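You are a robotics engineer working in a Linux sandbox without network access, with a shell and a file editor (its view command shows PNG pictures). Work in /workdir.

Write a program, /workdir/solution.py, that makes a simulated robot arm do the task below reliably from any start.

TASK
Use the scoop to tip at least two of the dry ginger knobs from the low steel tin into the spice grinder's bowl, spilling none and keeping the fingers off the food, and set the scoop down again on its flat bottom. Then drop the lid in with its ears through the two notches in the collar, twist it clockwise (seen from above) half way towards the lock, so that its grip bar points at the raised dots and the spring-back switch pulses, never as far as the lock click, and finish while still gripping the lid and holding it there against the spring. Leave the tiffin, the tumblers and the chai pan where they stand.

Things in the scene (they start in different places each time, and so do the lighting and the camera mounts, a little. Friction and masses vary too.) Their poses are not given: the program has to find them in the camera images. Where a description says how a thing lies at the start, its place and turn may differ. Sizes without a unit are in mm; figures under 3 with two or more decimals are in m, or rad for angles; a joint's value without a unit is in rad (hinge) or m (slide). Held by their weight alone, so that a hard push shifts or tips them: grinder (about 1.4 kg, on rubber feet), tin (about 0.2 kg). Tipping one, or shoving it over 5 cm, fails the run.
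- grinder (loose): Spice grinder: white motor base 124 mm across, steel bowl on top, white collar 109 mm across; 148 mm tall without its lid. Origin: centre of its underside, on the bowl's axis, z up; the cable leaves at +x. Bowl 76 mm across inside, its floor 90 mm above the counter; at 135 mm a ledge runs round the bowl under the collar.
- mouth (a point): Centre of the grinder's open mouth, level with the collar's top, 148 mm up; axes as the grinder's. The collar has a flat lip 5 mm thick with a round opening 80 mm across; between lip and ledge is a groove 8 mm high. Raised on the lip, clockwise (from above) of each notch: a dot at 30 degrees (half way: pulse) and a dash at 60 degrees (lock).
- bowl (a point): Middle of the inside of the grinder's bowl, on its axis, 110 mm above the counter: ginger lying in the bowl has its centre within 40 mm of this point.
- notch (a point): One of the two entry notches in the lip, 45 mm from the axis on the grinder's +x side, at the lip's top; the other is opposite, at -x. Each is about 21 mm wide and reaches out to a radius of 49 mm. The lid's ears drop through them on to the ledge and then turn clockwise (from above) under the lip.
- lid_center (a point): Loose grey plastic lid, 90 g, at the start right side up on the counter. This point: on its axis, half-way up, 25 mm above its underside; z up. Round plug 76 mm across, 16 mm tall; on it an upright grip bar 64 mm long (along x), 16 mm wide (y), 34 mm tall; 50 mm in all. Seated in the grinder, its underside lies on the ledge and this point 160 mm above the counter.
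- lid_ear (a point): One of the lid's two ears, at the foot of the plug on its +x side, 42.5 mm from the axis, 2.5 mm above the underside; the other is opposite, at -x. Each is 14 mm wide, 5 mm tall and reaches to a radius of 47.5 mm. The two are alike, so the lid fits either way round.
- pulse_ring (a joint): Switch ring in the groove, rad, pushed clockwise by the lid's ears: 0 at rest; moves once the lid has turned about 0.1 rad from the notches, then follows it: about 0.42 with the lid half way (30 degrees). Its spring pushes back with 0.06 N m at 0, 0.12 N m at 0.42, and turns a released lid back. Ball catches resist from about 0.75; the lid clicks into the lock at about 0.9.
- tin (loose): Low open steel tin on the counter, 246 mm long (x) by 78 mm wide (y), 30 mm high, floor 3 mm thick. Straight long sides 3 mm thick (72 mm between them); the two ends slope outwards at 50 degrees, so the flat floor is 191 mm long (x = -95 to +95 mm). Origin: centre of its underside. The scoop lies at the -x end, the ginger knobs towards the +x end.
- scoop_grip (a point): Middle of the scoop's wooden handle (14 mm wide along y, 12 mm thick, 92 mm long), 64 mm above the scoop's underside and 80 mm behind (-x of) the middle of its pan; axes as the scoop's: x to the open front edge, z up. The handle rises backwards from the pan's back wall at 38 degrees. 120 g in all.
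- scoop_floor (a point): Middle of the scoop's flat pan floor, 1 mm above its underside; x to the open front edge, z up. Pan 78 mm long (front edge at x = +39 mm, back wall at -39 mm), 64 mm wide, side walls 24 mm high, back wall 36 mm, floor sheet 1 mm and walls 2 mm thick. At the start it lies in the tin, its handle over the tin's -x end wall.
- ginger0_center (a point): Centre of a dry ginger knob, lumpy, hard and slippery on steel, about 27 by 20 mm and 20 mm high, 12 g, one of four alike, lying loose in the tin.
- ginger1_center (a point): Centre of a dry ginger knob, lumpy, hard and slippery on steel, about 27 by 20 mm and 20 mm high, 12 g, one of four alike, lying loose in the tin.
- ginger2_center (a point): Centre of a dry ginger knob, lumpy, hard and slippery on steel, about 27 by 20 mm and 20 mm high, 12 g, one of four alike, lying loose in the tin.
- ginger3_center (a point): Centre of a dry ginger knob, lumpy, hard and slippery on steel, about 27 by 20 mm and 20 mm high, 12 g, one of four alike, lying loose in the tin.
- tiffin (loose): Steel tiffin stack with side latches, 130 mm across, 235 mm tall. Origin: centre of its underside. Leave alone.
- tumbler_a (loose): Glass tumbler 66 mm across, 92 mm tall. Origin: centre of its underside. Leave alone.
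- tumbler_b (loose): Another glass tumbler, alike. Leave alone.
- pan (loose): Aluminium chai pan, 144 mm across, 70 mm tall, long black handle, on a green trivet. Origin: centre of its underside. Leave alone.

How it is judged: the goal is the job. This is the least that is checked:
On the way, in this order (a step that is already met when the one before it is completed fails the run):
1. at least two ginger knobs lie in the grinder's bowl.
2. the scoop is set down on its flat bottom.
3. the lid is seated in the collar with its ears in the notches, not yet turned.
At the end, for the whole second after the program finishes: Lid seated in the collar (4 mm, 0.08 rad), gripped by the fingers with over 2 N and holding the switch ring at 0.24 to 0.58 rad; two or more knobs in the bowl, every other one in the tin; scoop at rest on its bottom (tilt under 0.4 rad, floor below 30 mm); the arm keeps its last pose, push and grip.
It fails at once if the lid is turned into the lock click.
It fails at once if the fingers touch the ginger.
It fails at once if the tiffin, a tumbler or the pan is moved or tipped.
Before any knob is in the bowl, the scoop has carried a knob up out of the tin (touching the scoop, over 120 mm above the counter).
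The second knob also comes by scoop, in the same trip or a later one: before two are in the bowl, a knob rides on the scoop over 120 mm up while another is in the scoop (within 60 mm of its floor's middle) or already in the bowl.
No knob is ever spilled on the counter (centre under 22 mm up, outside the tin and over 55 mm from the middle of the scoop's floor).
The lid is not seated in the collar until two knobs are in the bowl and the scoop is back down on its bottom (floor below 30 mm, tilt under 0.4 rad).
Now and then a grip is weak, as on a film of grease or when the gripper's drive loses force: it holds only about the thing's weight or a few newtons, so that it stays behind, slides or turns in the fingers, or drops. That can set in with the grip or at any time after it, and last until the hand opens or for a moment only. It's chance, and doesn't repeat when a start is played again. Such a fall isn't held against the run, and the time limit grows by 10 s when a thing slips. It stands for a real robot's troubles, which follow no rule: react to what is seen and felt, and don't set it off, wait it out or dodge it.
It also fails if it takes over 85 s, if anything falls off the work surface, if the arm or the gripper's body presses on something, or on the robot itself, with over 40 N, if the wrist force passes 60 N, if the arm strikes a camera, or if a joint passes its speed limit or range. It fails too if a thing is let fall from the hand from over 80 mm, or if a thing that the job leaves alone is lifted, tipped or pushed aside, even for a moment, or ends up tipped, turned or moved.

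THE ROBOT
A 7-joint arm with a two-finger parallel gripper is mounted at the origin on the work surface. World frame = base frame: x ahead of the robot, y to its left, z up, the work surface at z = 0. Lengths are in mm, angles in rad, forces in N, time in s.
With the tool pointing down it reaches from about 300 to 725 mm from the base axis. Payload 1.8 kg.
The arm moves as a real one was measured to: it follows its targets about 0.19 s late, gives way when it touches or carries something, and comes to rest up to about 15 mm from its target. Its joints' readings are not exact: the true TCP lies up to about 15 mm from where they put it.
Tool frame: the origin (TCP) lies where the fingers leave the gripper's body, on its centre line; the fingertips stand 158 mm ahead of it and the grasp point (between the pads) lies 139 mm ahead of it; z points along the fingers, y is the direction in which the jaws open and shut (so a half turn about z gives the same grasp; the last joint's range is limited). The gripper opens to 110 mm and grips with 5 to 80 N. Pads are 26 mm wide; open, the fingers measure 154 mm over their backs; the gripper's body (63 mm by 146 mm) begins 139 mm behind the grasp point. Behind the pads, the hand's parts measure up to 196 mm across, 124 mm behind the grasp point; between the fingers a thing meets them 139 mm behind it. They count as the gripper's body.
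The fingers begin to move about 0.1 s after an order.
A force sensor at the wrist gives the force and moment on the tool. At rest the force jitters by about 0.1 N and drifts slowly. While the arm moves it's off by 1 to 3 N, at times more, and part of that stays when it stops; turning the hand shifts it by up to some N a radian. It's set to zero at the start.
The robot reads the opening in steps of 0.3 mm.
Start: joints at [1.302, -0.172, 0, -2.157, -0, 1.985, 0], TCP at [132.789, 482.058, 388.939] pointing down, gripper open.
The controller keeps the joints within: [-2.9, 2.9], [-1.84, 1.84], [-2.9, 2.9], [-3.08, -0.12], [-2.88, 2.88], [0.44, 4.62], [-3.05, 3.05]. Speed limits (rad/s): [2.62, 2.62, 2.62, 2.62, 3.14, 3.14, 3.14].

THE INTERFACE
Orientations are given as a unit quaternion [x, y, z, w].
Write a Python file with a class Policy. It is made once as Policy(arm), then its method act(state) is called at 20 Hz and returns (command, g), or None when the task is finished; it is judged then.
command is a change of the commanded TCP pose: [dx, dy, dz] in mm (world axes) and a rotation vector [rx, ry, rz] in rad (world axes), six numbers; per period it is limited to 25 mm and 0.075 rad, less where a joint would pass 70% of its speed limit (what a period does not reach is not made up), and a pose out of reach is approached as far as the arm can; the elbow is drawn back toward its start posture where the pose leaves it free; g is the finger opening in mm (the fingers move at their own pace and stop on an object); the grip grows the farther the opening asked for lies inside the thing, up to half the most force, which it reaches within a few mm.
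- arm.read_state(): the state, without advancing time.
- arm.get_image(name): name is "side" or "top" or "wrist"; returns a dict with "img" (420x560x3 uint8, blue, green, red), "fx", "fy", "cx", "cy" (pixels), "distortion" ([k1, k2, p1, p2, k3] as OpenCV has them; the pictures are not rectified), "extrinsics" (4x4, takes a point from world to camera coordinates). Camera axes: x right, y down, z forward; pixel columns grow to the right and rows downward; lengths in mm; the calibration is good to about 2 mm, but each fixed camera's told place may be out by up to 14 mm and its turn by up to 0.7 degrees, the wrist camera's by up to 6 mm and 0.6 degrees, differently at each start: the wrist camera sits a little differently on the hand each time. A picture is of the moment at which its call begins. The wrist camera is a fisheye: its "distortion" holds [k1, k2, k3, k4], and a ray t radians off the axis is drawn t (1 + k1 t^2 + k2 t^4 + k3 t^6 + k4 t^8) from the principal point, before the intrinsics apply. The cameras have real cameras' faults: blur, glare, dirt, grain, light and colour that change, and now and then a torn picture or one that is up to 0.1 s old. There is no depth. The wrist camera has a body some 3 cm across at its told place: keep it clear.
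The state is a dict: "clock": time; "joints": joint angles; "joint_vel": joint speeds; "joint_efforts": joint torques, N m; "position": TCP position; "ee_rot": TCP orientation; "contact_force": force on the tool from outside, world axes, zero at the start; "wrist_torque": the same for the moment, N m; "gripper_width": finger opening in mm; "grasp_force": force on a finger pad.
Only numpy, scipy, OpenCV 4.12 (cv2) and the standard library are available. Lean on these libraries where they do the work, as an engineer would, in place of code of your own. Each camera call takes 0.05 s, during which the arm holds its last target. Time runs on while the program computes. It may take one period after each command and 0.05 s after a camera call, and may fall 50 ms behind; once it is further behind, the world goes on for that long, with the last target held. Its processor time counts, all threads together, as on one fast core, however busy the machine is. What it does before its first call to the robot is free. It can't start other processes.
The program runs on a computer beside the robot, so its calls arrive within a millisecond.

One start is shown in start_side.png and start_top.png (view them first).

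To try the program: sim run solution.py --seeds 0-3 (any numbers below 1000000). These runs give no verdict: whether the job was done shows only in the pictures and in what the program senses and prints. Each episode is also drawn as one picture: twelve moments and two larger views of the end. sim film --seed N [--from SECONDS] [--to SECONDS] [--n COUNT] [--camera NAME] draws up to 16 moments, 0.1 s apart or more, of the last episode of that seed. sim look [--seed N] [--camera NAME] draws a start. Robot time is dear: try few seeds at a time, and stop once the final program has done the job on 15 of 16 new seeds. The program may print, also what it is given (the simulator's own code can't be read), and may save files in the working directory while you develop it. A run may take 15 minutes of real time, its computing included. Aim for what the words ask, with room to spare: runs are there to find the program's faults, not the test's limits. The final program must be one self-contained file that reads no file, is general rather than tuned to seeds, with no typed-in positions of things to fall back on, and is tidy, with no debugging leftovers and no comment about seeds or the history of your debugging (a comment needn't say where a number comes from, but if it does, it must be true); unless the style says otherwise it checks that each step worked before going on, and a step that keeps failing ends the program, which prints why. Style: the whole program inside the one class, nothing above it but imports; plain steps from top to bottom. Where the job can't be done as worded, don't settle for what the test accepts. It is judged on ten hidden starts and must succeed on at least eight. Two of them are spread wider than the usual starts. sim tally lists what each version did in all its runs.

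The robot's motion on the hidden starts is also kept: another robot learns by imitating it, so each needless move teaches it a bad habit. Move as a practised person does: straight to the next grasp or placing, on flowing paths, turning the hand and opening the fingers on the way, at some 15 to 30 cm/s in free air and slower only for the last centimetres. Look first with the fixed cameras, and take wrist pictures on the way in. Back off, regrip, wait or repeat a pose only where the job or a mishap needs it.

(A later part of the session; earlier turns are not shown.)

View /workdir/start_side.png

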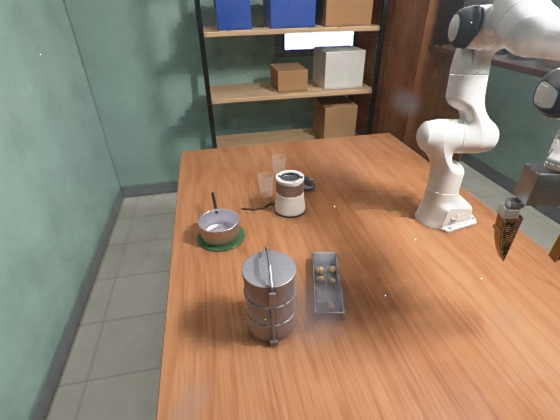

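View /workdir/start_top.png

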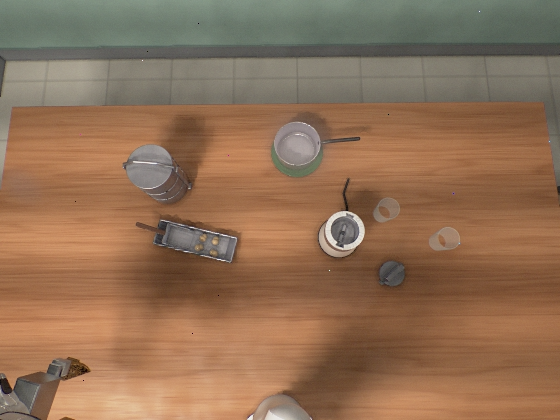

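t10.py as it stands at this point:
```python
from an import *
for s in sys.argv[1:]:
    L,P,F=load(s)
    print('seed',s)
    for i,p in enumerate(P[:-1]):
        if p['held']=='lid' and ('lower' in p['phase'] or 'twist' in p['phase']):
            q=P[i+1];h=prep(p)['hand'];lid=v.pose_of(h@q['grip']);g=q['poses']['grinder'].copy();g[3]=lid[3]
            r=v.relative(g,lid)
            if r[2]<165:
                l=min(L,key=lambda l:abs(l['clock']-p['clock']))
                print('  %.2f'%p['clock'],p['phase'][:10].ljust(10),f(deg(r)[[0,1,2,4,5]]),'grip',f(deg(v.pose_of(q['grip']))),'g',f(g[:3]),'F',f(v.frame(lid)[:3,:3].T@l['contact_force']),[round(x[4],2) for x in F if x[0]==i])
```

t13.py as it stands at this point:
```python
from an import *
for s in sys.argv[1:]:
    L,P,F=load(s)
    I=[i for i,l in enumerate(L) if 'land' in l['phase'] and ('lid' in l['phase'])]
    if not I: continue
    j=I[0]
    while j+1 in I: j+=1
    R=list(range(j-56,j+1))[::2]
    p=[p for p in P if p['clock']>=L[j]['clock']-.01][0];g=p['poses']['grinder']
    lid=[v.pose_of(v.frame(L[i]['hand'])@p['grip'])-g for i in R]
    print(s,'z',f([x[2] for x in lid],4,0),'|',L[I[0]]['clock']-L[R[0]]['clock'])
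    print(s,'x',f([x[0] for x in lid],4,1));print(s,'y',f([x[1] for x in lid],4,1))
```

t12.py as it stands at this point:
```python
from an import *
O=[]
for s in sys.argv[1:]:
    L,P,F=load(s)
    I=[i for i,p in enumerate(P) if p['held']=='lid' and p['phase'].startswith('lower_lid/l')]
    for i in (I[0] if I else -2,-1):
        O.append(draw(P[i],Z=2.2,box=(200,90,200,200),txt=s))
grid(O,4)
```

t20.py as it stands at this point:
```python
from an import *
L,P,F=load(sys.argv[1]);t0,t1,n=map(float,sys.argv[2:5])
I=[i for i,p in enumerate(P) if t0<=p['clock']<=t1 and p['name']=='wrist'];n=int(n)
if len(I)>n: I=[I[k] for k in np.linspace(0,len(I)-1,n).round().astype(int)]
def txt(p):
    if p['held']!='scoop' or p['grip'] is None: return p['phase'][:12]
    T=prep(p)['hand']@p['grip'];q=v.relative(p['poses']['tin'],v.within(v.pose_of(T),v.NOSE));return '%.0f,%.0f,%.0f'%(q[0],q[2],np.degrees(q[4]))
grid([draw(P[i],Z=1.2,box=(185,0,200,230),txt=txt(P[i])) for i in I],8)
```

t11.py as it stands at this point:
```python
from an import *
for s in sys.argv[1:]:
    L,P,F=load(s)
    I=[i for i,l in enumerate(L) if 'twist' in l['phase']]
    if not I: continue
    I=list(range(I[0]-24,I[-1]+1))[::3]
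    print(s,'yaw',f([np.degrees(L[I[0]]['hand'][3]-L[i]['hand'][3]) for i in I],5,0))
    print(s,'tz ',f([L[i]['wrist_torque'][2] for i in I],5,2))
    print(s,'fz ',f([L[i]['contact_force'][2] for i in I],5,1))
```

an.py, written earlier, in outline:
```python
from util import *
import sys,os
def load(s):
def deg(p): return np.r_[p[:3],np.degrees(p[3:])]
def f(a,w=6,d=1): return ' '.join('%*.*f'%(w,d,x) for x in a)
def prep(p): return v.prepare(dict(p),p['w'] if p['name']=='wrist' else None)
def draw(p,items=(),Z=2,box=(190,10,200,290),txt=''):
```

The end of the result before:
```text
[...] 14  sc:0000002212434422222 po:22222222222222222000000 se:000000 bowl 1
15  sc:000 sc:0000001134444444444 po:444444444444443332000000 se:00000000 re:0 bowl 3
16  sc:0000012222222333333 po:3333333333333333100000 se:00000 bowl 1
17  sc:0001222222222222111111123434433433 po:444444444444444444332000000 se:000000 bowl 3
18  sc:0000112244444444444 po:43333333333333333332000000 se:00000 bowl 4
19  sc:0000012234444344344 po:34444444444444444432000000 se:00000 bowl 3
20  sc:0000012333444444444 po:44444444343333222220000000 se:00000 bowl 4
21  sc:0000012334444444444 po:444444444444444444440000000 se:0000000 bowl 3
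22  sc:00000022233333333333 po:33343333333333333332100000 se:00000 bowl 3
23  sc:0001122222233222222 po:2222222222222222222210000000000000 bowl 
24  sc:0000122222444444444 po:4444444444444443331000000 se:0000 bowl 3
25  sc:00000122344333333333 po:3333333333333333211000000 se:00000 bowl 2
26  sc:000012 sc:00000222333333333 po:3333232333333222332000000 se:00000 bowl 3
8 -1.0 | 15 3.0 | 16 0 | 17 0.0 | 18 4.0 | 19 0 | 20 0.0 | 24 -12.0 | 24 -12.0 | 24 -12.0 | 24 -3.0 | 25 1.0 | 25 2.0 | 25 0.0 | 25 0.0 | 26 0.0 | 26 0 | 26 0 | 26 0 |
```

```bash
cd /workdir && python3 -c "import ast;ast.parse(open('solution.py').read())" && cat > x_weak.py <<'E'

B2 = Policy
class Policy(B2):
    t0=None; done=False
    def act(s,st):
        r=super().act(st)
        if r is None or s.done: return r
        if s.t0 is None and getattr(s,'held',None) and COND(s): s.t0=st['clock']; print('emulating at %.1f'%s.t0,s.phase)
        if s.t0 is not None:
            if r[1]>1 or st['clock']>s.t0+DUR: s.done=True
            else: return r[0],G
        return r
E
cat > emu.sh <<'E'
#!/bin/bash
# name seed cond g dur
cd /workdir; (cat solution.py dbg.py x_weak.py; echo "COND=lambda s: $3"; echo "G,DUR=$4,$5") > dev_$1.py
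sim run dev_$1.py --seeds $2 > out_$1.txt 2>&1
awk '/^seed [0-9]+: /{s=$2; sub(":","",s)} /^ *KEY/{system("rm -rf d/s"s"; mv d/run_"$2" d/s"s)}' out_$1.txt; echo "== $1"; grep -v KEY out_$1.txt
E
chmod +x emu.sh
./emu.sh a 23 "False" 0 0 &
./emu.sh b 24 "s.phase.startswith('pour') and s.held_pose()[2]>85" 13.3 9 &
./emu.sh c 25 "s.phase.startswith('set_scoop') and s.held_pose()[2]<200" 13.3 9 &
./emu.sh d 26 "s.phase.startswith('lower_lid') and s.lid_height()<163 and np.linalg.norm((s.held_pose()-s.poses['grinder'])[:2])<8" 24 0.4 &
wait; sim tally | tail -5
```

```text
== c
seed 25: ran (27.7 s, 0.3 s of it while the program computed)
  peaks (forces smoothed over 0.04 s; joint_speed as a share of its limit): {'wrist_N': 5.85, 'joint_speed': 0.38}
  printed:
    emulating at 15.1 set_scoop_down
    Done: 3 knobs in the bowl, lid held at 30 degrees.
seed 25 drawn, picture: /workdir/pics/film_69_25.png
1 run
== a
seed 23: ran (29.47 s, 0.57 s of it while the program computed)
  peaks (forces smoothed over 0.04 s; joint_speed as a share of its limit): {'wrist_N': 6.88, 'joint_speed': 0.33}
  printed:
    24.8 s: the lid has caught on the lip
    Done: 3 knobs in the bowl, lid held at 29 degrees.
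seed 23 drawn, picture: /workdir/pics/film_68_23.png
1 run
== d
seed 26: ran (32.65 s, 0.5 s of it while the program computed)
  peaks (forces smoothed over 0.04 s; joint_speed as a share of its limit): {'wrist_N': 9.26, 'joint_speed': 0.4}
  printed:
    emulating at 25.6 lower_lid
    26.4 s: the lid has caught on the lip
    28.0 s: the lid has caught on the lip
    Done: 4 knobs in the bowl, lid held at 29 degrees.
seed 26 drawn, picture: /workdir/pics/film_67_26.png
1 run
== b
seed 24: ran (36.53 s, 0.28 s of it while the program computed)
  peaks (forces smoothed over 0.04 s; joint_speed as a share of its limit): {'wrist_N': 5.76, 'joint_speed': 0.44}
  printed:
    emulating at 9.7 pour
    10.1 s: the scoop has turned in the fingers
    Done: 2 knobs in the bowl, lid held at 28 degrees.
seed 24 drawn, picture: /workdir/pics/film_66_24.png
1 run
version 16, dev_c.py: 1 runs, on seeds 25; peak wrist force 6 N, highest fall 46 mm, largest shift of a thing to be left alone 0 mm
version 17, dev_a.py: 1 runs, on seeds 23; peak wrist force 7 N, highest fall 51 mm, largest shift of a thing to be left alone 0 mm
version 18, dev_d.py: 1 runs, on seeds 26; peak wrist force 9 N, highest fall 47 mm, largest shift of a thing to be left alone 0 mm
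version 19, dev_b.py: 1 runs, on seeds 24; peak wrist force 6 N, highest fall 60 mm, largest shift of a thing to be left alone 0 mm
The program as it stands hasn't run.
```

```bash
cd /workdir && python3 an.py log 24 9.3 16 4 | cut -c1-185; python3 an.py log 25 15 18.5 4 | cut -c1-185; python3 t10.py 26 23| awk '$5>100||/seed/' | cut -c1-150; python3 t13.py 23; python3 t12.py 23 24 25 26; cp m.png a.png; sim film --seed 24 --from 9.5 --to 15 --n 8 --camera side
```

```bash
cd /workdir && python3 t20.py 24 9 24 32; python3 -c "
import cv2,numpy as np
a=cv2.imread('a.png');m=cv2.imread('m.png');cv2.imwrite('n.png',np.vstack([m,cv2.resize(a,(m.shape[1],a.shape[0]*m.shape[1]//a.shape[1]))]))"
```

View /workdir/n.png

```text
 9.43 pour                560.3  232.0   52.9 -105.3  -23.6   -0.4 |e  1.2 -6.6 10.4 -0.5 -0.3  0.1 |t  1.9  1.3  1.4  0.0 |F  0.7  0.6 -2.6  1.31 -0.48 -0.07 |11.7 39.7
 9.68 pour                561.5  226.1   86.2 -105.8  -23.4   -0.1 |e -0.6 -2.4  9.2  0.0  0.0 -0.2 |t  2.0  0.8  2.6  0.0 |F  1.0 -0.8 -1.6  1.21 -0.55 -0.01 |11.7 39.7
 9.93 pour                561.5  218.3  143.7 -106.0  -22.2    0.2 |e -2.1  1.5  0.3  0.2  0.1 -0.5 |t  1.8  0.9  2.8  0.0 |F  0.6  0.3 -1.5  1.00 -0.47 -0.02 |13.3 5.9
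10.12 recover_scoop/lay_  556.1  208.0  184.3 -105.8  -20.4    0.5 |e -5.4 -3.2 -2.8  0.0 -0.3 -0.8 |t  1.4  0.7  2.7  0.0 |F  2.6  2.2 -1.5  1.26 -0.59 -0.00 |13.3 5.6
10.43 recover_scoop/lay_  534.0  174.7  210.9 -106.2  -19.3   -0.1 |e  2.8  6.6 -10.8  0.4 -0.2 -0.3 |t  1.8  2.2  0.6 -0.0 |F  0.4 -1.6  0.7  0.48 -0.28 -0.03 |13.3 5.7
10.62 recover_scoop/lay_  541.9  183.7  185.2 -105.9  -19.5   -0.2 |e  1.0  3.9 -1.7  0.1 -0.0 -0.1 |t  1.9  3.0  0.3 -0.0 |F  0.3  0.0 -0.8  0.85 -0.41 -0.04 |13.3 5.7
10.82 recover_scoop/lay_  552.1  196.8  150.0 -105.8  -20.0   -0.3 |e -0.1  0.4  8.2  0.0  0.4  0.1 |t  1.9  3.1  1.2  0.0 |F  2.3  0.8 -2.5  1.00 -0.56 -0.01 |13.3 5.7
11.03 recover_scoop/lay_  559.6  205.5  130.7 -105.7  -19.8   -0.1 |e -0.6 -0.9  8.2 -0.0  0.3  0.1 |t  1.8  3.0  2.6  0.1 |F  1.0  2.3  1.0  0.95 -0.16 -0.13 |13.3 5.7
11.22 recover_scoop/lay_  561.8  208.2  131.4 -105.8  -19.7    0.1 |e -0.1  0.6  0.8  0.1  0.1 -0.1 |t  1.8  2.9  2.9  0.2 |F  0.4 -0.6 -0.5  0.67 -0.19 -0.09 |13.3 5.7
11.43 recover_scoop/lay_  565.0  217.0  127.2 -105.9  -19.4    0.1 |e -0.5  1.6 -0.9  0.1 -0.1 -0.1 |t  1.6  3.4  2.7  0.1 |F -0.1 -0.4 -0.2  0.57  0.05 -0.16 |13.3 5.6
11.62 recover_scoop/lay_  568.2  232.7  117.1 -105.8  -19.6    0.1 |e  0.2 -0.1 -0.2  0.0  0.0 -0.1 |t  1.6  3.4  2.6  0.1 |F -0.4 -0.2  0.2  0.64 -0.04 -0.13 |13.3 5.6
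11.82 recover_scoop/lay_  571.5  246.8  104.8 -105.7  -19.6    0.1 |e  0.6 -1.4  0.7 -0.0  0.1 -0.1 |t  1.8  3.0  2.7  0.2 |F  1.3 -0.5  0.4  0.69 -0.06 -0.14 |13.3 5.6
12.03 recover_scoop/lay_  574.4  257.3   92.5 -105.8  -19.6   -0.1 |e  1.0 -0.5 -0.2  0.0  0.1  0.1 |t  2.0  3.0  2.8  0.2 |F  0.4  0.0 -0.1  0.79 -0.12 -0.13 |13.3 5.5
12.22 recover_scoop/lay_  576.6  266.1   79.8 -105.8  -19.7   -0.1 |e  1.3 -0.1 -0.7 -0.0  0.2  0.1 |t  2.5  3.0  2.5  0.2 |F  0.4  0.8  0.6  0.79 -0.13 -0.13 |13.3 5.4
12.43 recover_scoop/lay_  578.0  271.3   71.5 -105.7  -19.6   -0.0 |e  1.2 -0.8  0.6 -0.1  0.1  0.0 |t  2.9  2.7  2.7  0.3 |F -0.1 -0.4  1.2  0.34  0.08 -0.16 |13.3 5.3
12.62 recover_scoop/rele  578.2  271.5   71.5 -105.7  -19.6   -0.0 |e  1.2 -0.4 -0.3 -0.0  0.1  0.0 |t  3.5  2.7  2.6  0.3 |F -0.3 -0.7  1.0  0.39  0.08 -0.17 |13.3 5.3
12.82 grip_scoop/reach    579.0  272.1   71.9 -105.7  -19.5    0.1 |e  0.4 -1.0 -0.7 -0.0 -0.0 -0.1 |t  3.6  2.3  2.4  0.3 |F  1.4 -0.3 -0.2  0.72 -0.36 -0.03 |39.2 0.0
13.12 grip_scoop/reach    582.0  274.7   70.6 -105.8  -18.5    0.4 |e -2.7 -3.6  1.0  0.0  1.0 -0.4 |t  3.3  1.4  2.2  0.5 |F  0.8  1.2  0.2  0.72 -0.34 -0.04 |40.0 0.0
13.38 grip_scoop/reach    584.6  274.2   67.8 -105.8   -9.0   -0.1 |e -5.7 -3.5  5.3 -0.2  1.3  0.1 |t  2.6  0.9  2.9  0.6 |F  1.4  0.9 -0.9  0.47 -0.25 -0.04 |40.0 0.0
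13.57 grip_scoop/reach    587.4  261.8   74.9 -106.3   -2.7   -0.1 |e -9.2  7.1 -0.7  0.4  1.1  0.2 |t  1.2  1.6  2.9  0.7 |F  0.8 -2.2 -0.0 -0.13 -0.19 -0.01 |40.0 0.0
13.78 grip_scoop/reach    584.9  264.9   73.5 -106.0   -1.8    0.2 |e -7.0  3.2  0.9  0.2  1.0 -0.1 |t  0.0  2.7  2.8  1.1 |F  1.5 -0.0  0.4  0.07 -0.18 -0.04 |40.0 0.0
13.97 grip_scoop/reach    580.6  271.9   70.1 -105.6   -1.4    0.0 |e -2.7 -3.8  4.3 -0.2  0.6  0.1 |t -0.4  1.5  4.5  1.2 |F  0.9  0.2 -0.2  0.10 -0.12 -0.04 |40.0 0.0
14.18 grip_scoop/reach    581.4  270.6   71.6 -105.7   -1.3    0.1 |e -3.4 -2.5  2.9 -0.1  0.6  0.0 |t -1.9  1.2  5.3  1.4 |F  1.7 -0.1  0.3  0.03 -0.16 -0.04 |40.0 0.0
14.38 grip_scoop/close_o  581.0  269.0   73.6 -105.9   -1.2    0.2 |e -3.1 -1.0  0.8  0.1  0.5 -0.1 |t -2.9  1.0  5.5  1.5 |F  1.7 -0.2 -0.1  0.01 -0.15 -0.03 |40.0 0.0
14.57 scoop_up            579.3  269.1   73.3 -105.9   -1.1    0.1 |e -1.3 -1.0  1.1  0.1  0.4  0.0 |t -3.1  0.8  5.7  1.6 |F  1.5 -0.4  0.7 -0.09 -0.21 -0.02 |11.7 39.7
14.88 scoop_up            579.0  268.8   73.4 -106.0   -0.9    0.2 |e -1.9 -2.8  1.1  0.1  0.3 -0.1 |t -4.2 -0.4  5.7  1.6 |F  2.0  1.1  0.1  0.33 -0.20 -0.07 |11.4 23.0
15.18 scoop_up            572.3  252.8   73.5 -106.3   -0.2    0.2 |e -0.8 -2.1  1.3 -0.1  0.2 -0.1 |t -4.7 -1.4  5.7  1.6 |F  2.1  0.4 -0.4  0.14 -0.20 -0.03 |11.4 23.0
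15.43 scoop_up            565.9  231.9   74.4 -106.7   -0.0    0.1 |e -0.0  2.2  0.8  0.1  0.3  0.0 |t -4.7 -1.0  5.7  1.6 |F  1.7  0.2 -0.7  0.05 -0.21 -0.02 |11.4 23.0
15.68 scoop_up            561.1  220.3   74.3 -106.7    0.1    0.1 |e  0.1 -1.1  0.9  0.0  0.2 -0.0 |t -4.8 -1.1  5.7  1.6 |F  1.8  0.9 -0.2  0.20 -0.24 -0.03 |11.4 23.0
15.97 scoop_up            555.7  202.4   74.0 -106.7   -0.1    0.1 |e  0.0 -1.2  0.8  0.0  0.1  0.0 |t -4.7 -1.7  5.7  1.6 |F  1.5  0.2 -0.5  0.14 -0.21 -0.04 |11.4 23.0
15.05 set_scoop_down      389.4  136.0  199.7  -79.8  -14.1    0.4 |e  5.4 -5.9 -2.0 -0.2  0.3 -0.4 |t  2.4  3.0  7.3 -0.0 |F -0.2  2.0 -2.4  0.96  0.25 -0.06 |11.7 40.0
15.25 set_scoop_down      372.5  141.2  156.8  -79.8  -15.6    0.6 |e  3.0 -0.9 -2.2 -0.1  0.5 -0.6 |t  2.5  2.9  7.2 -0.0 |F -0.6  0.3 -0.8  0.77  0.13 -0.03 |13.3 7.1
15.50 set_scoop_down/lan  367.9  143.1  107.5  -79.6  -16.0   -0.3 |e  1.7  0.3  0.3 -0.3  0.3  0.2 |t  2.7  3.0  7.2 -0.0 |F  1.2 -0.3 -1.3  0.86  0.02 -0.00 |13.3 5.7
15.70 set_scoop_down/lan  368.7  144.8   83.9  -79.6  -16.2   -0.4 |e  1.0 -1.4  1.1 -0.3  0.2  0.2 |t  2.8  2.7  7.2  0.0 |F  0.8 -0.1 -2.5  0.92  0.03 -0.01 |13.3 5.7
15.90 set_scoop_down/lan  369.7  144.3   75.7  -79.7  -16.2   -0.3 |e -0.1 -1.0 -0.2 -0.2  0.1  0.2 |t  2.9  2.5  7.2  0.0 |F  0.1 -0.0 -1.1  0.86  0.02 -0.01 |13.3 5.7
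16.10 set_scoop_down/lan  370.9  143.6   70.1  -79.8  -16.3    0.1 |e -1.3 -0.3 -2.7 -0.1  0.1 -0.2 |t  2.5  2.4  7.2  0.1 |F -0.2  0.6 -0.4  0.84  0.05 -0.01 |13.3 5.7
16.30 set_scoop_down/rel  370.3  146.3   66.4  -79.8  -16.3    0.3 |e -0.7 -3.1 -7.0 -0.1  0.2 -0.4 |t  2.4  1.5  7.2  0.1 |F -2.6  2.1  5.3  0.66  0.70 -0.22 |13.3 5.7
16.50 grip_lid/reach      370.1  143.3   61.5  -79.9  -16.3    0.1 |e -0.4 -0.1 -5.4  0.0  0.1 -0.2 |t  2.2  1.0  7.0  0.2 |F  0.2  0.2  0.1  0.65  0.02 -0.01 |39.2 0.0
16.75 grip_lid/reach      370.1  141.2   60.4  -80.1  -16.2   -0.1 |e -0.5  2.1  0.5  0.2  0.1 -0.0 |t  2.0  1.9  6.8  0.2 |F -0.1 -0.1 -0.7  0.71 -0.01  0.00 |40.0 0.0
16.95 grip_lid/reach      371.2  142.2   88.4  -79.8  -16.5   -0.3 |e -1.6  1.0  0.8 -0.1  0.3  0.2 |t  1.9  2.1  7.0  0.2 |F  0.8 -0.1 -1.4  0.72  0.01 -0.01 |40.0 0.0
17.15 grip_lid/reach      376.1  141.8  143.3  -80.0  -16.4    0.4 |e -5.2 -0.8 -7.9  0.1  0.4 -0.5 |t  1.5  2.0  6.6  0.2 |F -0.5  1.9  0.3  0.73  0.01 -0.00 |40.0 0.0
17.35 grip_lid/reach      381.1  129.3  190.7  -79.9  -15.7    0.8 |e -3.4 -0.7 -12.0 -0.0  0.2 -0.9 |t  1.3  2.0  5.9  0.2 |F -0.3  1.3  1.2  0.64  0.07 -0.02 |40.0 0.0
17.55 grip_lid/reach      392.5  104.9  209.0  -79.6  -14.2    0.7 |e -0.6 -1.9 -9.1 -0.3 -0.1 -0.8 |t  1.3  1.8  5.5  0.2 |F -0.2  1.1  1.2  0.61  0.07 -0.02 |40.0 0.0
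17.75 grip_lid/reach      408.8   68.1  206.7  -79.5  -12.3    0.2 |e  3.3 -1.6 -4.2 -0.4 -0.3 -0.3 |t  1.5  1.7  5.3  0.2 |F  0.2  0.1 -0.5  0.53  0.01 -0.02 |40.0 0.0
17.95 grip_lid/reach      432.9   22.8  204.4  -79.4  -10.4   -0.1 |e  3.8 -0.9 -1.9 -0.5 -0.2  0.0 |t  1.7  1.6  5.3  0.2 |F -0.6  0.8 -0.4  0.45  0.02 -0.01 |40.0 0.0
18.15 grip_lid/reach      463.1  -27.8  205.8  -79.4   -8.7   -0.3 |e  0.6  0.8 -3.4 -0.5  0.4  0.3 |t  1.8  1.7  5.1  0.2 |F -0.5  0.2 -0.6  0.30 -0.08 -0.00 |40.0 0.0
18.40 grip_lid/reach      496.1  -86.5  204.8  -80.0   -5.1   -0.5 |e  0.5  0.0 -2.4  0.0 -0.4  0.5 |t  1.8  1.6  5.0  0.2 |F  1.2 -1.2  0.5  0.01 -0.14  0.01 |40.0 0.0
seed 26
  22.65 lower_lid   147.5  -17.5  159.0   -0.2    0.1 grip    0.5    2.6  -45.3   -0.2   -0.3   -0.0 g  654.3 -127.8    4.2 F   -0.2   -0.6   -0.6 [np
  25.50 lower_lid     0.5    0.6  164.4    0.0    0.3 grip    0.8    2.8  -45.5   -0.1   -0.4   -0.0 g  651.4 -128.3    4.5 F   -0.5   -0.1   -1.2 [np
  26.35 lower_lid/    1.4   -0.4  142.0    0.2   -0.3 grip    2.3    3.5  -45.6   -0.5   -0.3   -0.0 g  651.1 -128.0    4.7 F   -2.1    1.6    7.3 [np
  26.45 lower_lid     1.5   -0.5  141.9    0.2   -0.4 grip    2.4    3.5  -45.5   -0.5   -0.4   -0.0 g  651.1 -128.0    4.7 F   -2.6    1.9    8.9 [np
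  26.60 lower_lid     1.4   -0.5  141.9    0.2   -0.4 grip    2.3    3.5  -45.6   -0.5   -0.3   -0.0 g  651.2 -128.1    4.7 F   -2.2    2.1    7.3 [np
  26.80 lower_lid     1.6   -0.5  142.2    0.2   -0.3 grip    2.6    3.6  -45.8   -0.5   -0.3   -0.0 g  651.2 -128.1    5.1 F    0.1    0.7   -2.3 [np
  27.00 lower_lid     2.5   -1.1  154.0    0.2    0.1 grip    3.8    3.3  -46.6   -0.5   -0.3   -0.0 g  651.2 -128.3    5.0 F   -0.3    0.6   -2.2 [np
  27.60 lower_lid    -3.2   -0.4  163.0    0.4   -0.0 grip    2.0    2.6  -46.2   -0.4   -0.3   -0.1 g  651.4 -128.5    4.7 F   -0.2    0.1   -0.9 [np
  28.00 lower_lid/   -2.1   -1.0  153.9    0.2   -0.1 grip    2.1    2.4  -45.9   -0.5   -0.3   -0.1 g  651.3 -128.2    4.6 F   -2.0   -0.2    4.1 [np
  28.10 lower_lid    -2.3   -1.2  153.8    0.2   -0.1 grip    1.9    2.3  -46.0   -0.6   -0.3   -0.0 g  651.3 -128.2    4.6 F   -1.5    0.2    5.2 [np
  28.25 lower_lid    -2.5   -1.3  153.8    0.2   -0.2 grip    1.7    2.2  -45.9   -0.5   -0.3   -0.0 g  651.3 -128.2    4.6 F   -1.5    0.2    5.6 [np
  28.45 lower_lid    -2.2   -1.2  154.8    0.1   -0.1 grip    1.7    2.5  -46.0   -0.6   -0.3   -0.0 g  651.4 -128.2    4.9 F   -0.3   -0.0   -1.7 [np
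  28.65 lower_lid     1.4   -0.0  164.5   -0.2    0.1 grip    1.9    2.5  -46.2   -0.6   -0.3   -0.0 g  651.3 -128.3    4.7 F    0.6    0.2   -0.8 [np
  29.25 lower_lid     0.6   -0.4  162.7    0.2    0.1 grip    1.8    2.5  -46.3   -0.5   -0.4   -0.0 g  651.2 -128.4    4.9 F   -0.1   -0.3   -0.9 [np
  29.95 lower_lid/    1.7   -0.3  142.1    0.2   -0.0 grip    1.8    3.2  -45.5   -0.5   -0.3   -0.0 g  651.1 -128.1    5.0 F   -1.9    0.7    3.6 [np
seed 23
  22.71 lower_lid   151.1  -58.3  154.8   -0.3    0.3 grip   -1.8   -0.0  -46.2   -3.7   -0.2   -0.1 g  473.3  -23.7    2.0 F    0.5   -2.7   -0.7 [np
  24.16 lower_lid    -1.3   -2.6  163.4   -0.1   -0.3 grip   -1.3   -0.0  -45.5   -3.6   -0.2   -0.1 g  480.3  -19.8    9.1 F   -0.1   -2.6   -0.4 [np
  24.81 lower_lid/    0.8   -1.4  142.6    0.1   -0.2 grip   -1.2   -0.4  -45.8   -3.6   -0.2   -0.1 g  480.4  -19.5    8.9 F   -1.3   -2.7    3.3 [np
  24.91 lower_lid     1.5   -0.4  142.1   -0.0   -0.1 grip   -0.9    0.1  -45.4   -3.5   -0.2   -0.1 g  480.4  -19.5    8.9 F   -0.5   -2.4   -0.2 [np
  25.06 lower_lid     0.6    0.6  138.3    0.2   -0.1 grip   -0.6    0.7  -45.3   -3.6   -0.2   -0.1 g  480.3  -19.3    9.3 F   -0.9   -2.2   -1.2 [np
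  25.26 lower_lid     1.4    1.0  144.5    0.2   -0.1 grip   -0.5    1.2  -45.7   -3.1   -0.2   -0.1 g  480.4  -19.4    9.3 F   -0.2   -2.4   -2.3 [np
  26.06 lower_lid    -2.3   -1.4  164.5    0.1   -0.1 grip    0.7    1.2  -45.8   -3.3   -0.2   -0.1 g  480.3  -19.9    9.1 F   -1.0   -2.6   -1.0 [np
  26.71 lower_lid/    0.6    0.4  142.4    0.1   -0.0 grip    1.4    1.8  -46.0   -3.4   -0.2   -0.1 g  480.3  -19.4    8.9 F   -1.3   -2.5    3.4 [np
23 z   -4   -4   -4   -4   -4   -1   12   43   65  103  123  140  163  171  173  170  169  169  170  169  167  166  164  161  158  154  150  146  143 | 2.9499999999999993
23 x 68.5 69.2 69.6 69.6 69.7 69.6 69.0 71.0 71.1 71.0 71.1 67.2 58.8 52.8 37.2 20.8 11.8  2.7  0.2 -0.7 -1.4 -2.0 -2.3 -1.6 -1.0 -0.2  0.0 -0.0  0.1
23 y -162.7 -162.7 -162.7 -162.7 -162.7 -162.1 -161.6 -161.9 -161.6 -161.1 -160.4 -154.9 -135.9 -121.5 -92.5 -61.1 -42.3 -18.6 -8.2 -1.2 -1.1 -1.3 -1.7 -2.2 -2.1 -1.5 -0.9 -0.7 -0.8
picture: /workdir/pics/part_3_24.png
```

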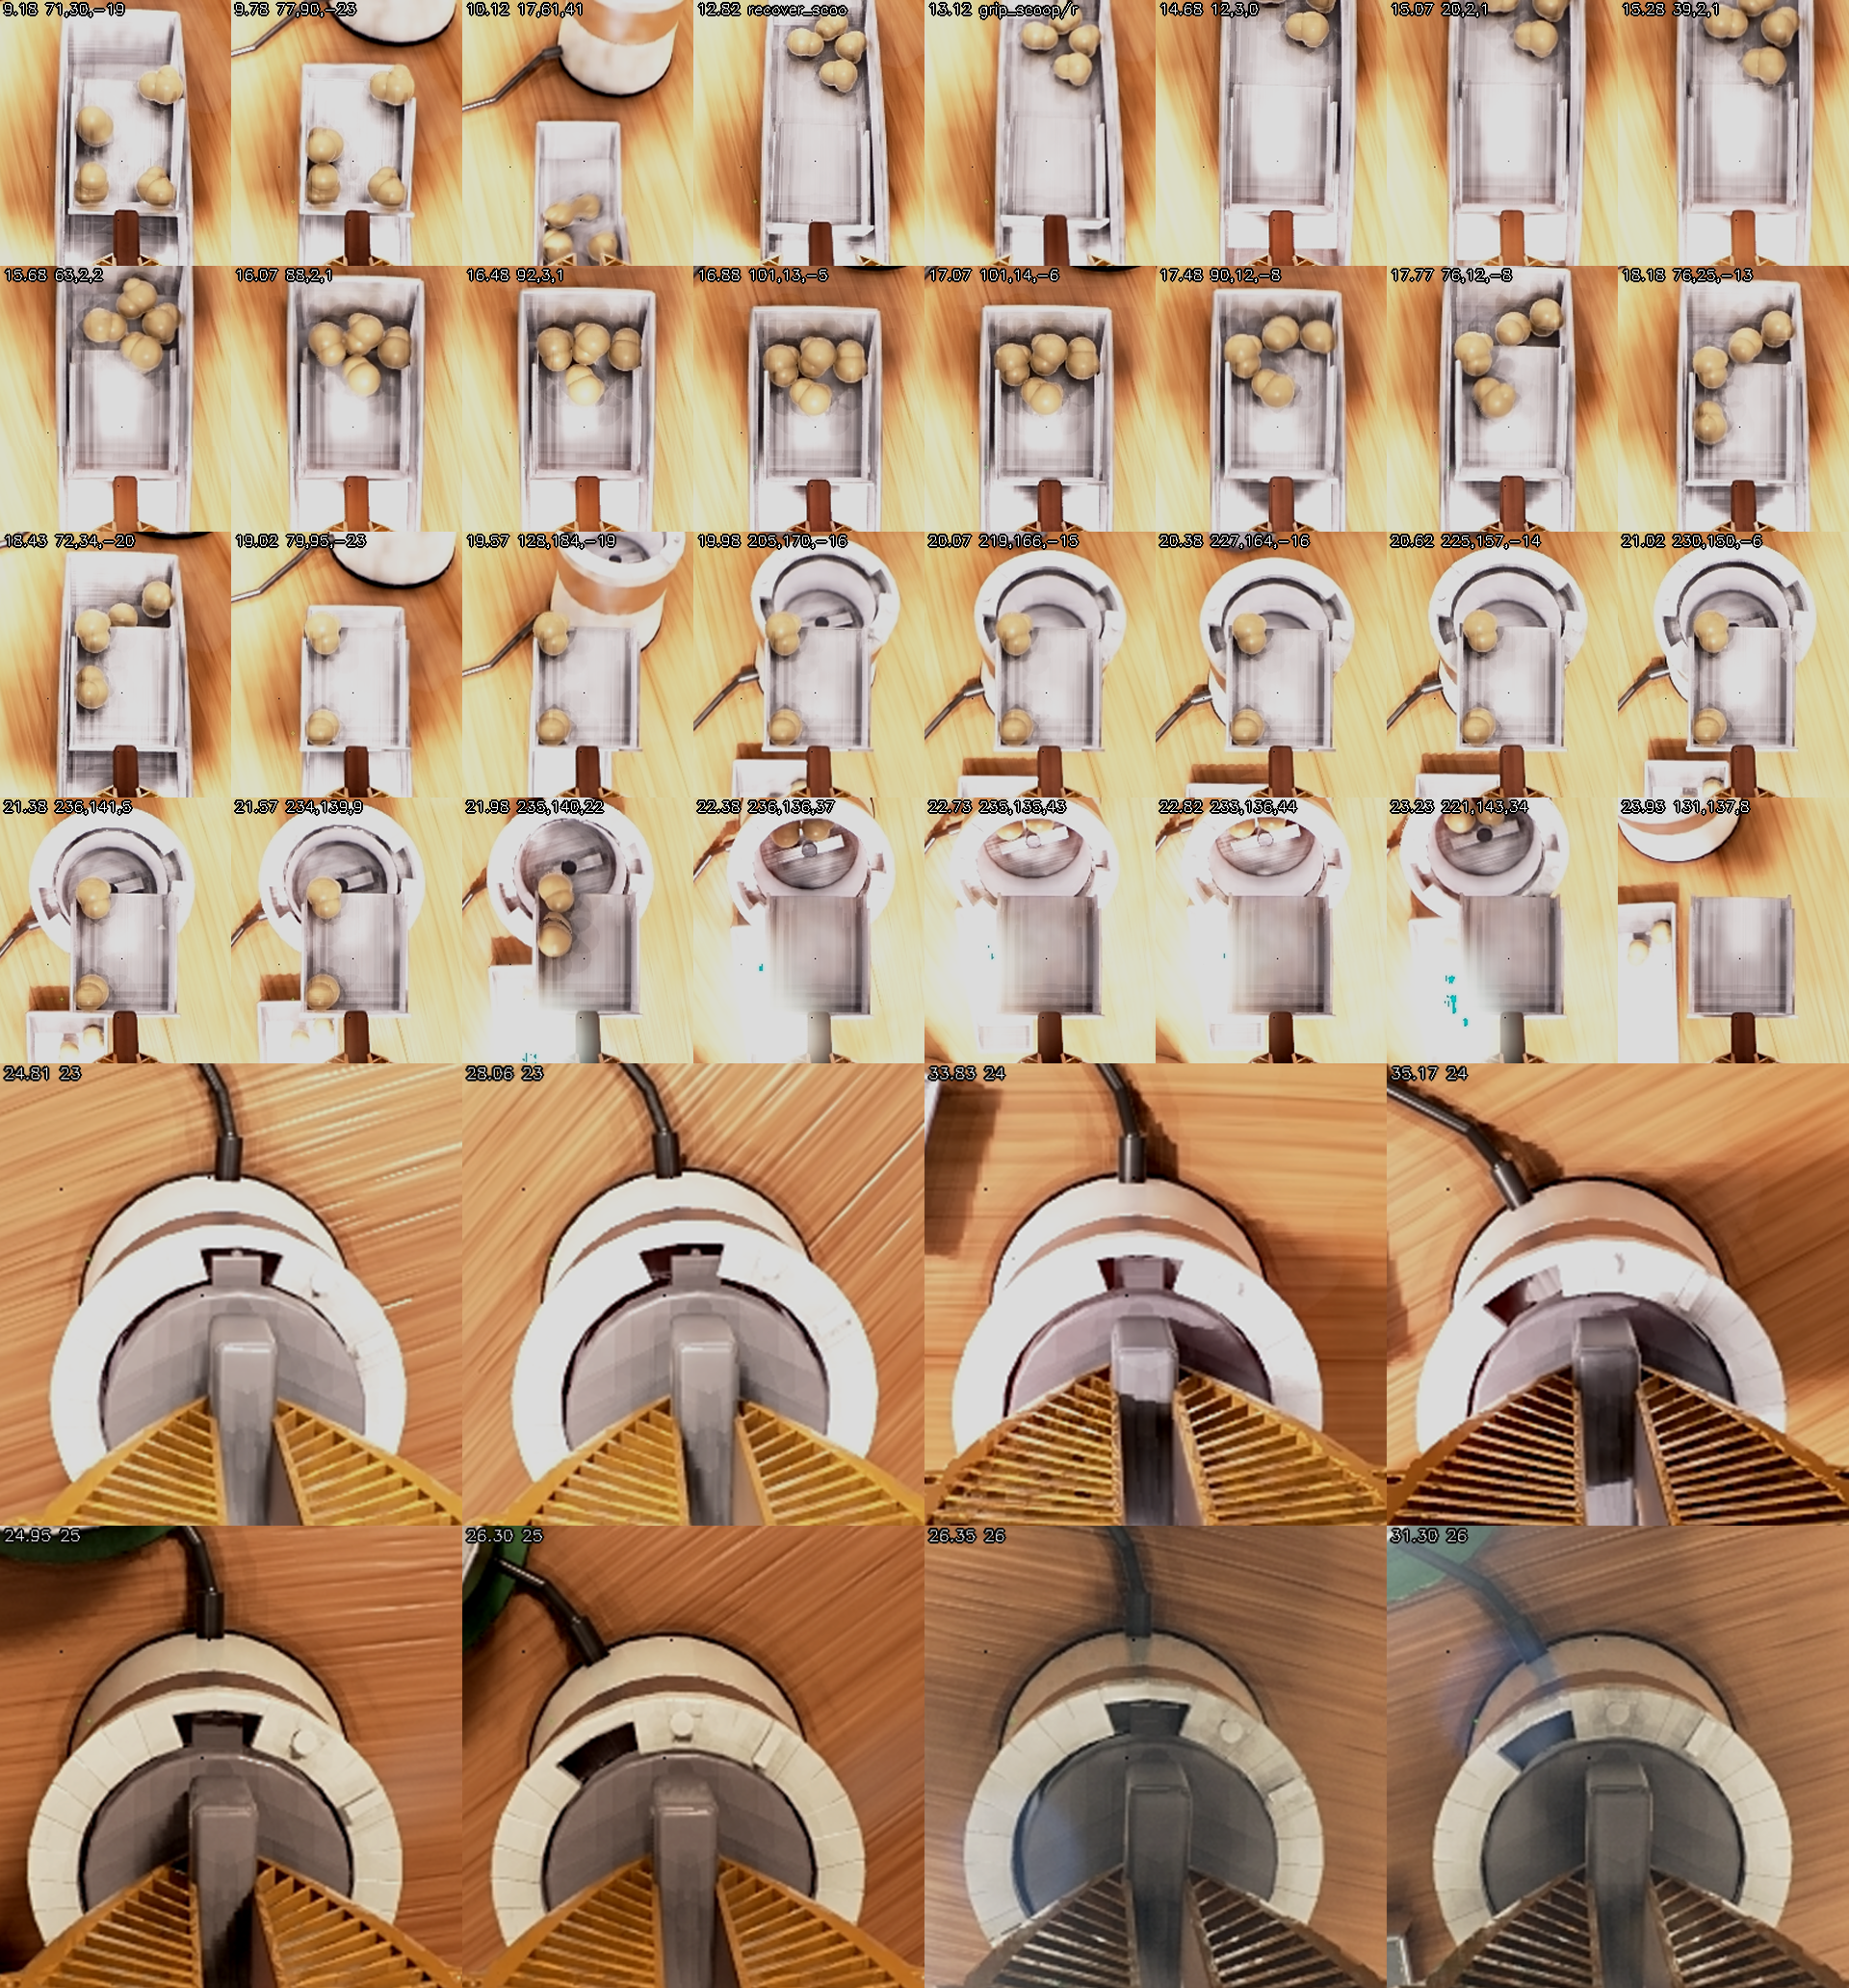

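```bash
cd /workdir && python3 t11.py 23 24 25 26; cat > t28.py <<'E'
from an import *
for s in (8,9,10,11,12,13,14,15,16,17,18,19,20,21,22,23,24,25,26):
    L,P,F=load(s);z0=None;o=[]
    for i,p in enumerate(P[:-1]):
        if p['held']=='lid' and P[i-1]['held']!='lid' or p['held']=='lid' and 'close' in p['phase']:
            z0=v.pose_of(prep(p)['hand']@P[i+1]['grip'])[2] if 'close' in p['phase'] else v.pose_of(prep(P[i-1])['hand']@p['grip'])[2]
        if p['held']=='lid' and ('/land' in p['phase'] or '/press' in p['phase']): o.append(v.pose_of(prep(p)['hand']@P[i+1]['grip'])[2]-z0)
    p=prep(P[-1]);lid=v.pose_of(p['hand']@P[-1]['grip']);g=P[-1]['poses']['grinder']
    r,a=np.meshgrid((43,45,47),np.radians(np.arange(-18,43,2)),indexing='ij')
    T=v.frame([*g[:2],g[2]+148,lid[3],0,0]);l=v.sample(p['maps'],v.project(p,v.place(T,np.dstack([r*np.cos(a),r*np.sin(a),0*a]))))[...,1].mean(0)
    print(s,f(o),'| ear %.2f sides %.2f %.2f notch %.2f'%(np.median(l[7:12]),l[:4].max(),l[15:18].max(),np.percentile(l[20:29],25)))
E
python3 t28.py
```

```text
23 yaw     0    -0    -0    -0    -0     0     0     0     0     1     4     9    15    22    27    29    29
23 tz   0.01  0.02  0.01  0.01  0.01  0.02  0.01  0.02  0.02  0.06  0.03  0.54  0.49  0.47  0.45  0.46  0.46
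23 fz   -2.3   0.4   0.1  -0.8  -1.0  -0.5  -0.6  -0.8   3.4   3.7  -0.6   0.8   1.2   1.9   0.9   1.1   0.9
24 yaw     0     0     0     0     0     0     0     0     0     0     3     8    15    22    27    29    30
24 tz  -0.01 -0.02 -0.03 -0.03 -0.02 -0.03 -0.03 -0.03 -0.03  0.03  0.05  0.17  0.17  0.18  0.15  0.17  0.18
24 fz   -1.1  -0.7  -1.0  -1.0  -1.3  -1.1  -0.6  -0.9   3.0   4.1   3.8   4.4   4.4   3.7   3.2   3.0   3.2
25 yaw     0     0     0     0     0     0     0     0     0     1     4     9    16    23    27    29    30
25 tz  -0.01 -0.01  0.00 -0.00 -0.01  0.00  0.00  0.00  0.01  0.12  0.13  0.29  0.28  0.27  0.27  0.29  0.29
25 fz   -0.2  -0.6  -0.7  -0.9  -0.3  -0.7  -0.9  -0.0   3.5   4.9   4.8   5.6   5.1   4.1   4.3   4.5   4.8
26 yaw     0    -0    -0    -1    -1    -1    -1    -1    -1    -0     3     8    15    22    27    29    30
26 tz  -0.00 -0.00  0.00  0.00 -0.01  0.00  0.01  0.00  0.03  0.08  0.28  0.36  0.37  0.38  0.35  0.37  0.38
26 fz   -1.4  -0.5  -1.1  -1.3  -0.9  -1.1  -1.2  -0.8   3.6   5.4   7.3   6.8   6.9   6.1   5.1   5.9   5.5
8  146.4  134.1 | ear 3.20 sides 3.20 3.18 notch 2.55
9  135.8 | ear 3.16 sides 3.04 3.18 notch 2.41
10  135.4 | ear 3.05 sides 3.08 3.07 notch 2.44
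11  134.1 | ear 3.20 sides 3.20 3.20 notch 2.44
12  135.2 | ear 2.97 sides 3.08 3.10 notch 2.18
13  136.0 | ear 3.15 sides 3.04 3.20 notch 2.53
14  134.9 | ear 3.16 sides 3.19 3.19 notch 2.46
15  133.6 | ear 3.00 sides 3.12 3.07 notch 2.78
16  135.0 | ear 3.20 sides 3.20 3.20 notch 2.38
17  136.0 | ear 2.82 sides 2.86 3.08 notch 1.77
18  135.1 | ear 2.84 sides 2.87 2.87 notch 2.23
19  135.5 | ear 3.03 sides 3.05 3.04 notch 2.40
20  135.4 | ear 3.12 sides 3.15 3.10 notch 1.74
21  134.4 | ear 2.97 sides 3.02 3.02 notch 1.73
22  134.7 | ear 2.97 sides 3.04 3.03 notch 1.71
23  146.5  146.3 | ear 2.54 sides 3.20 2.65 notch 3.08
24  135.5 | ear 3.10 sides 3.09 3.09 notch 2.48
25  135.6 | ear 2.97 sides 3.12 3.08 notch 2.35
26  144.8  156.8  145.3 | ear 2.99 sides 3.07 3.03 notch 2.74
```

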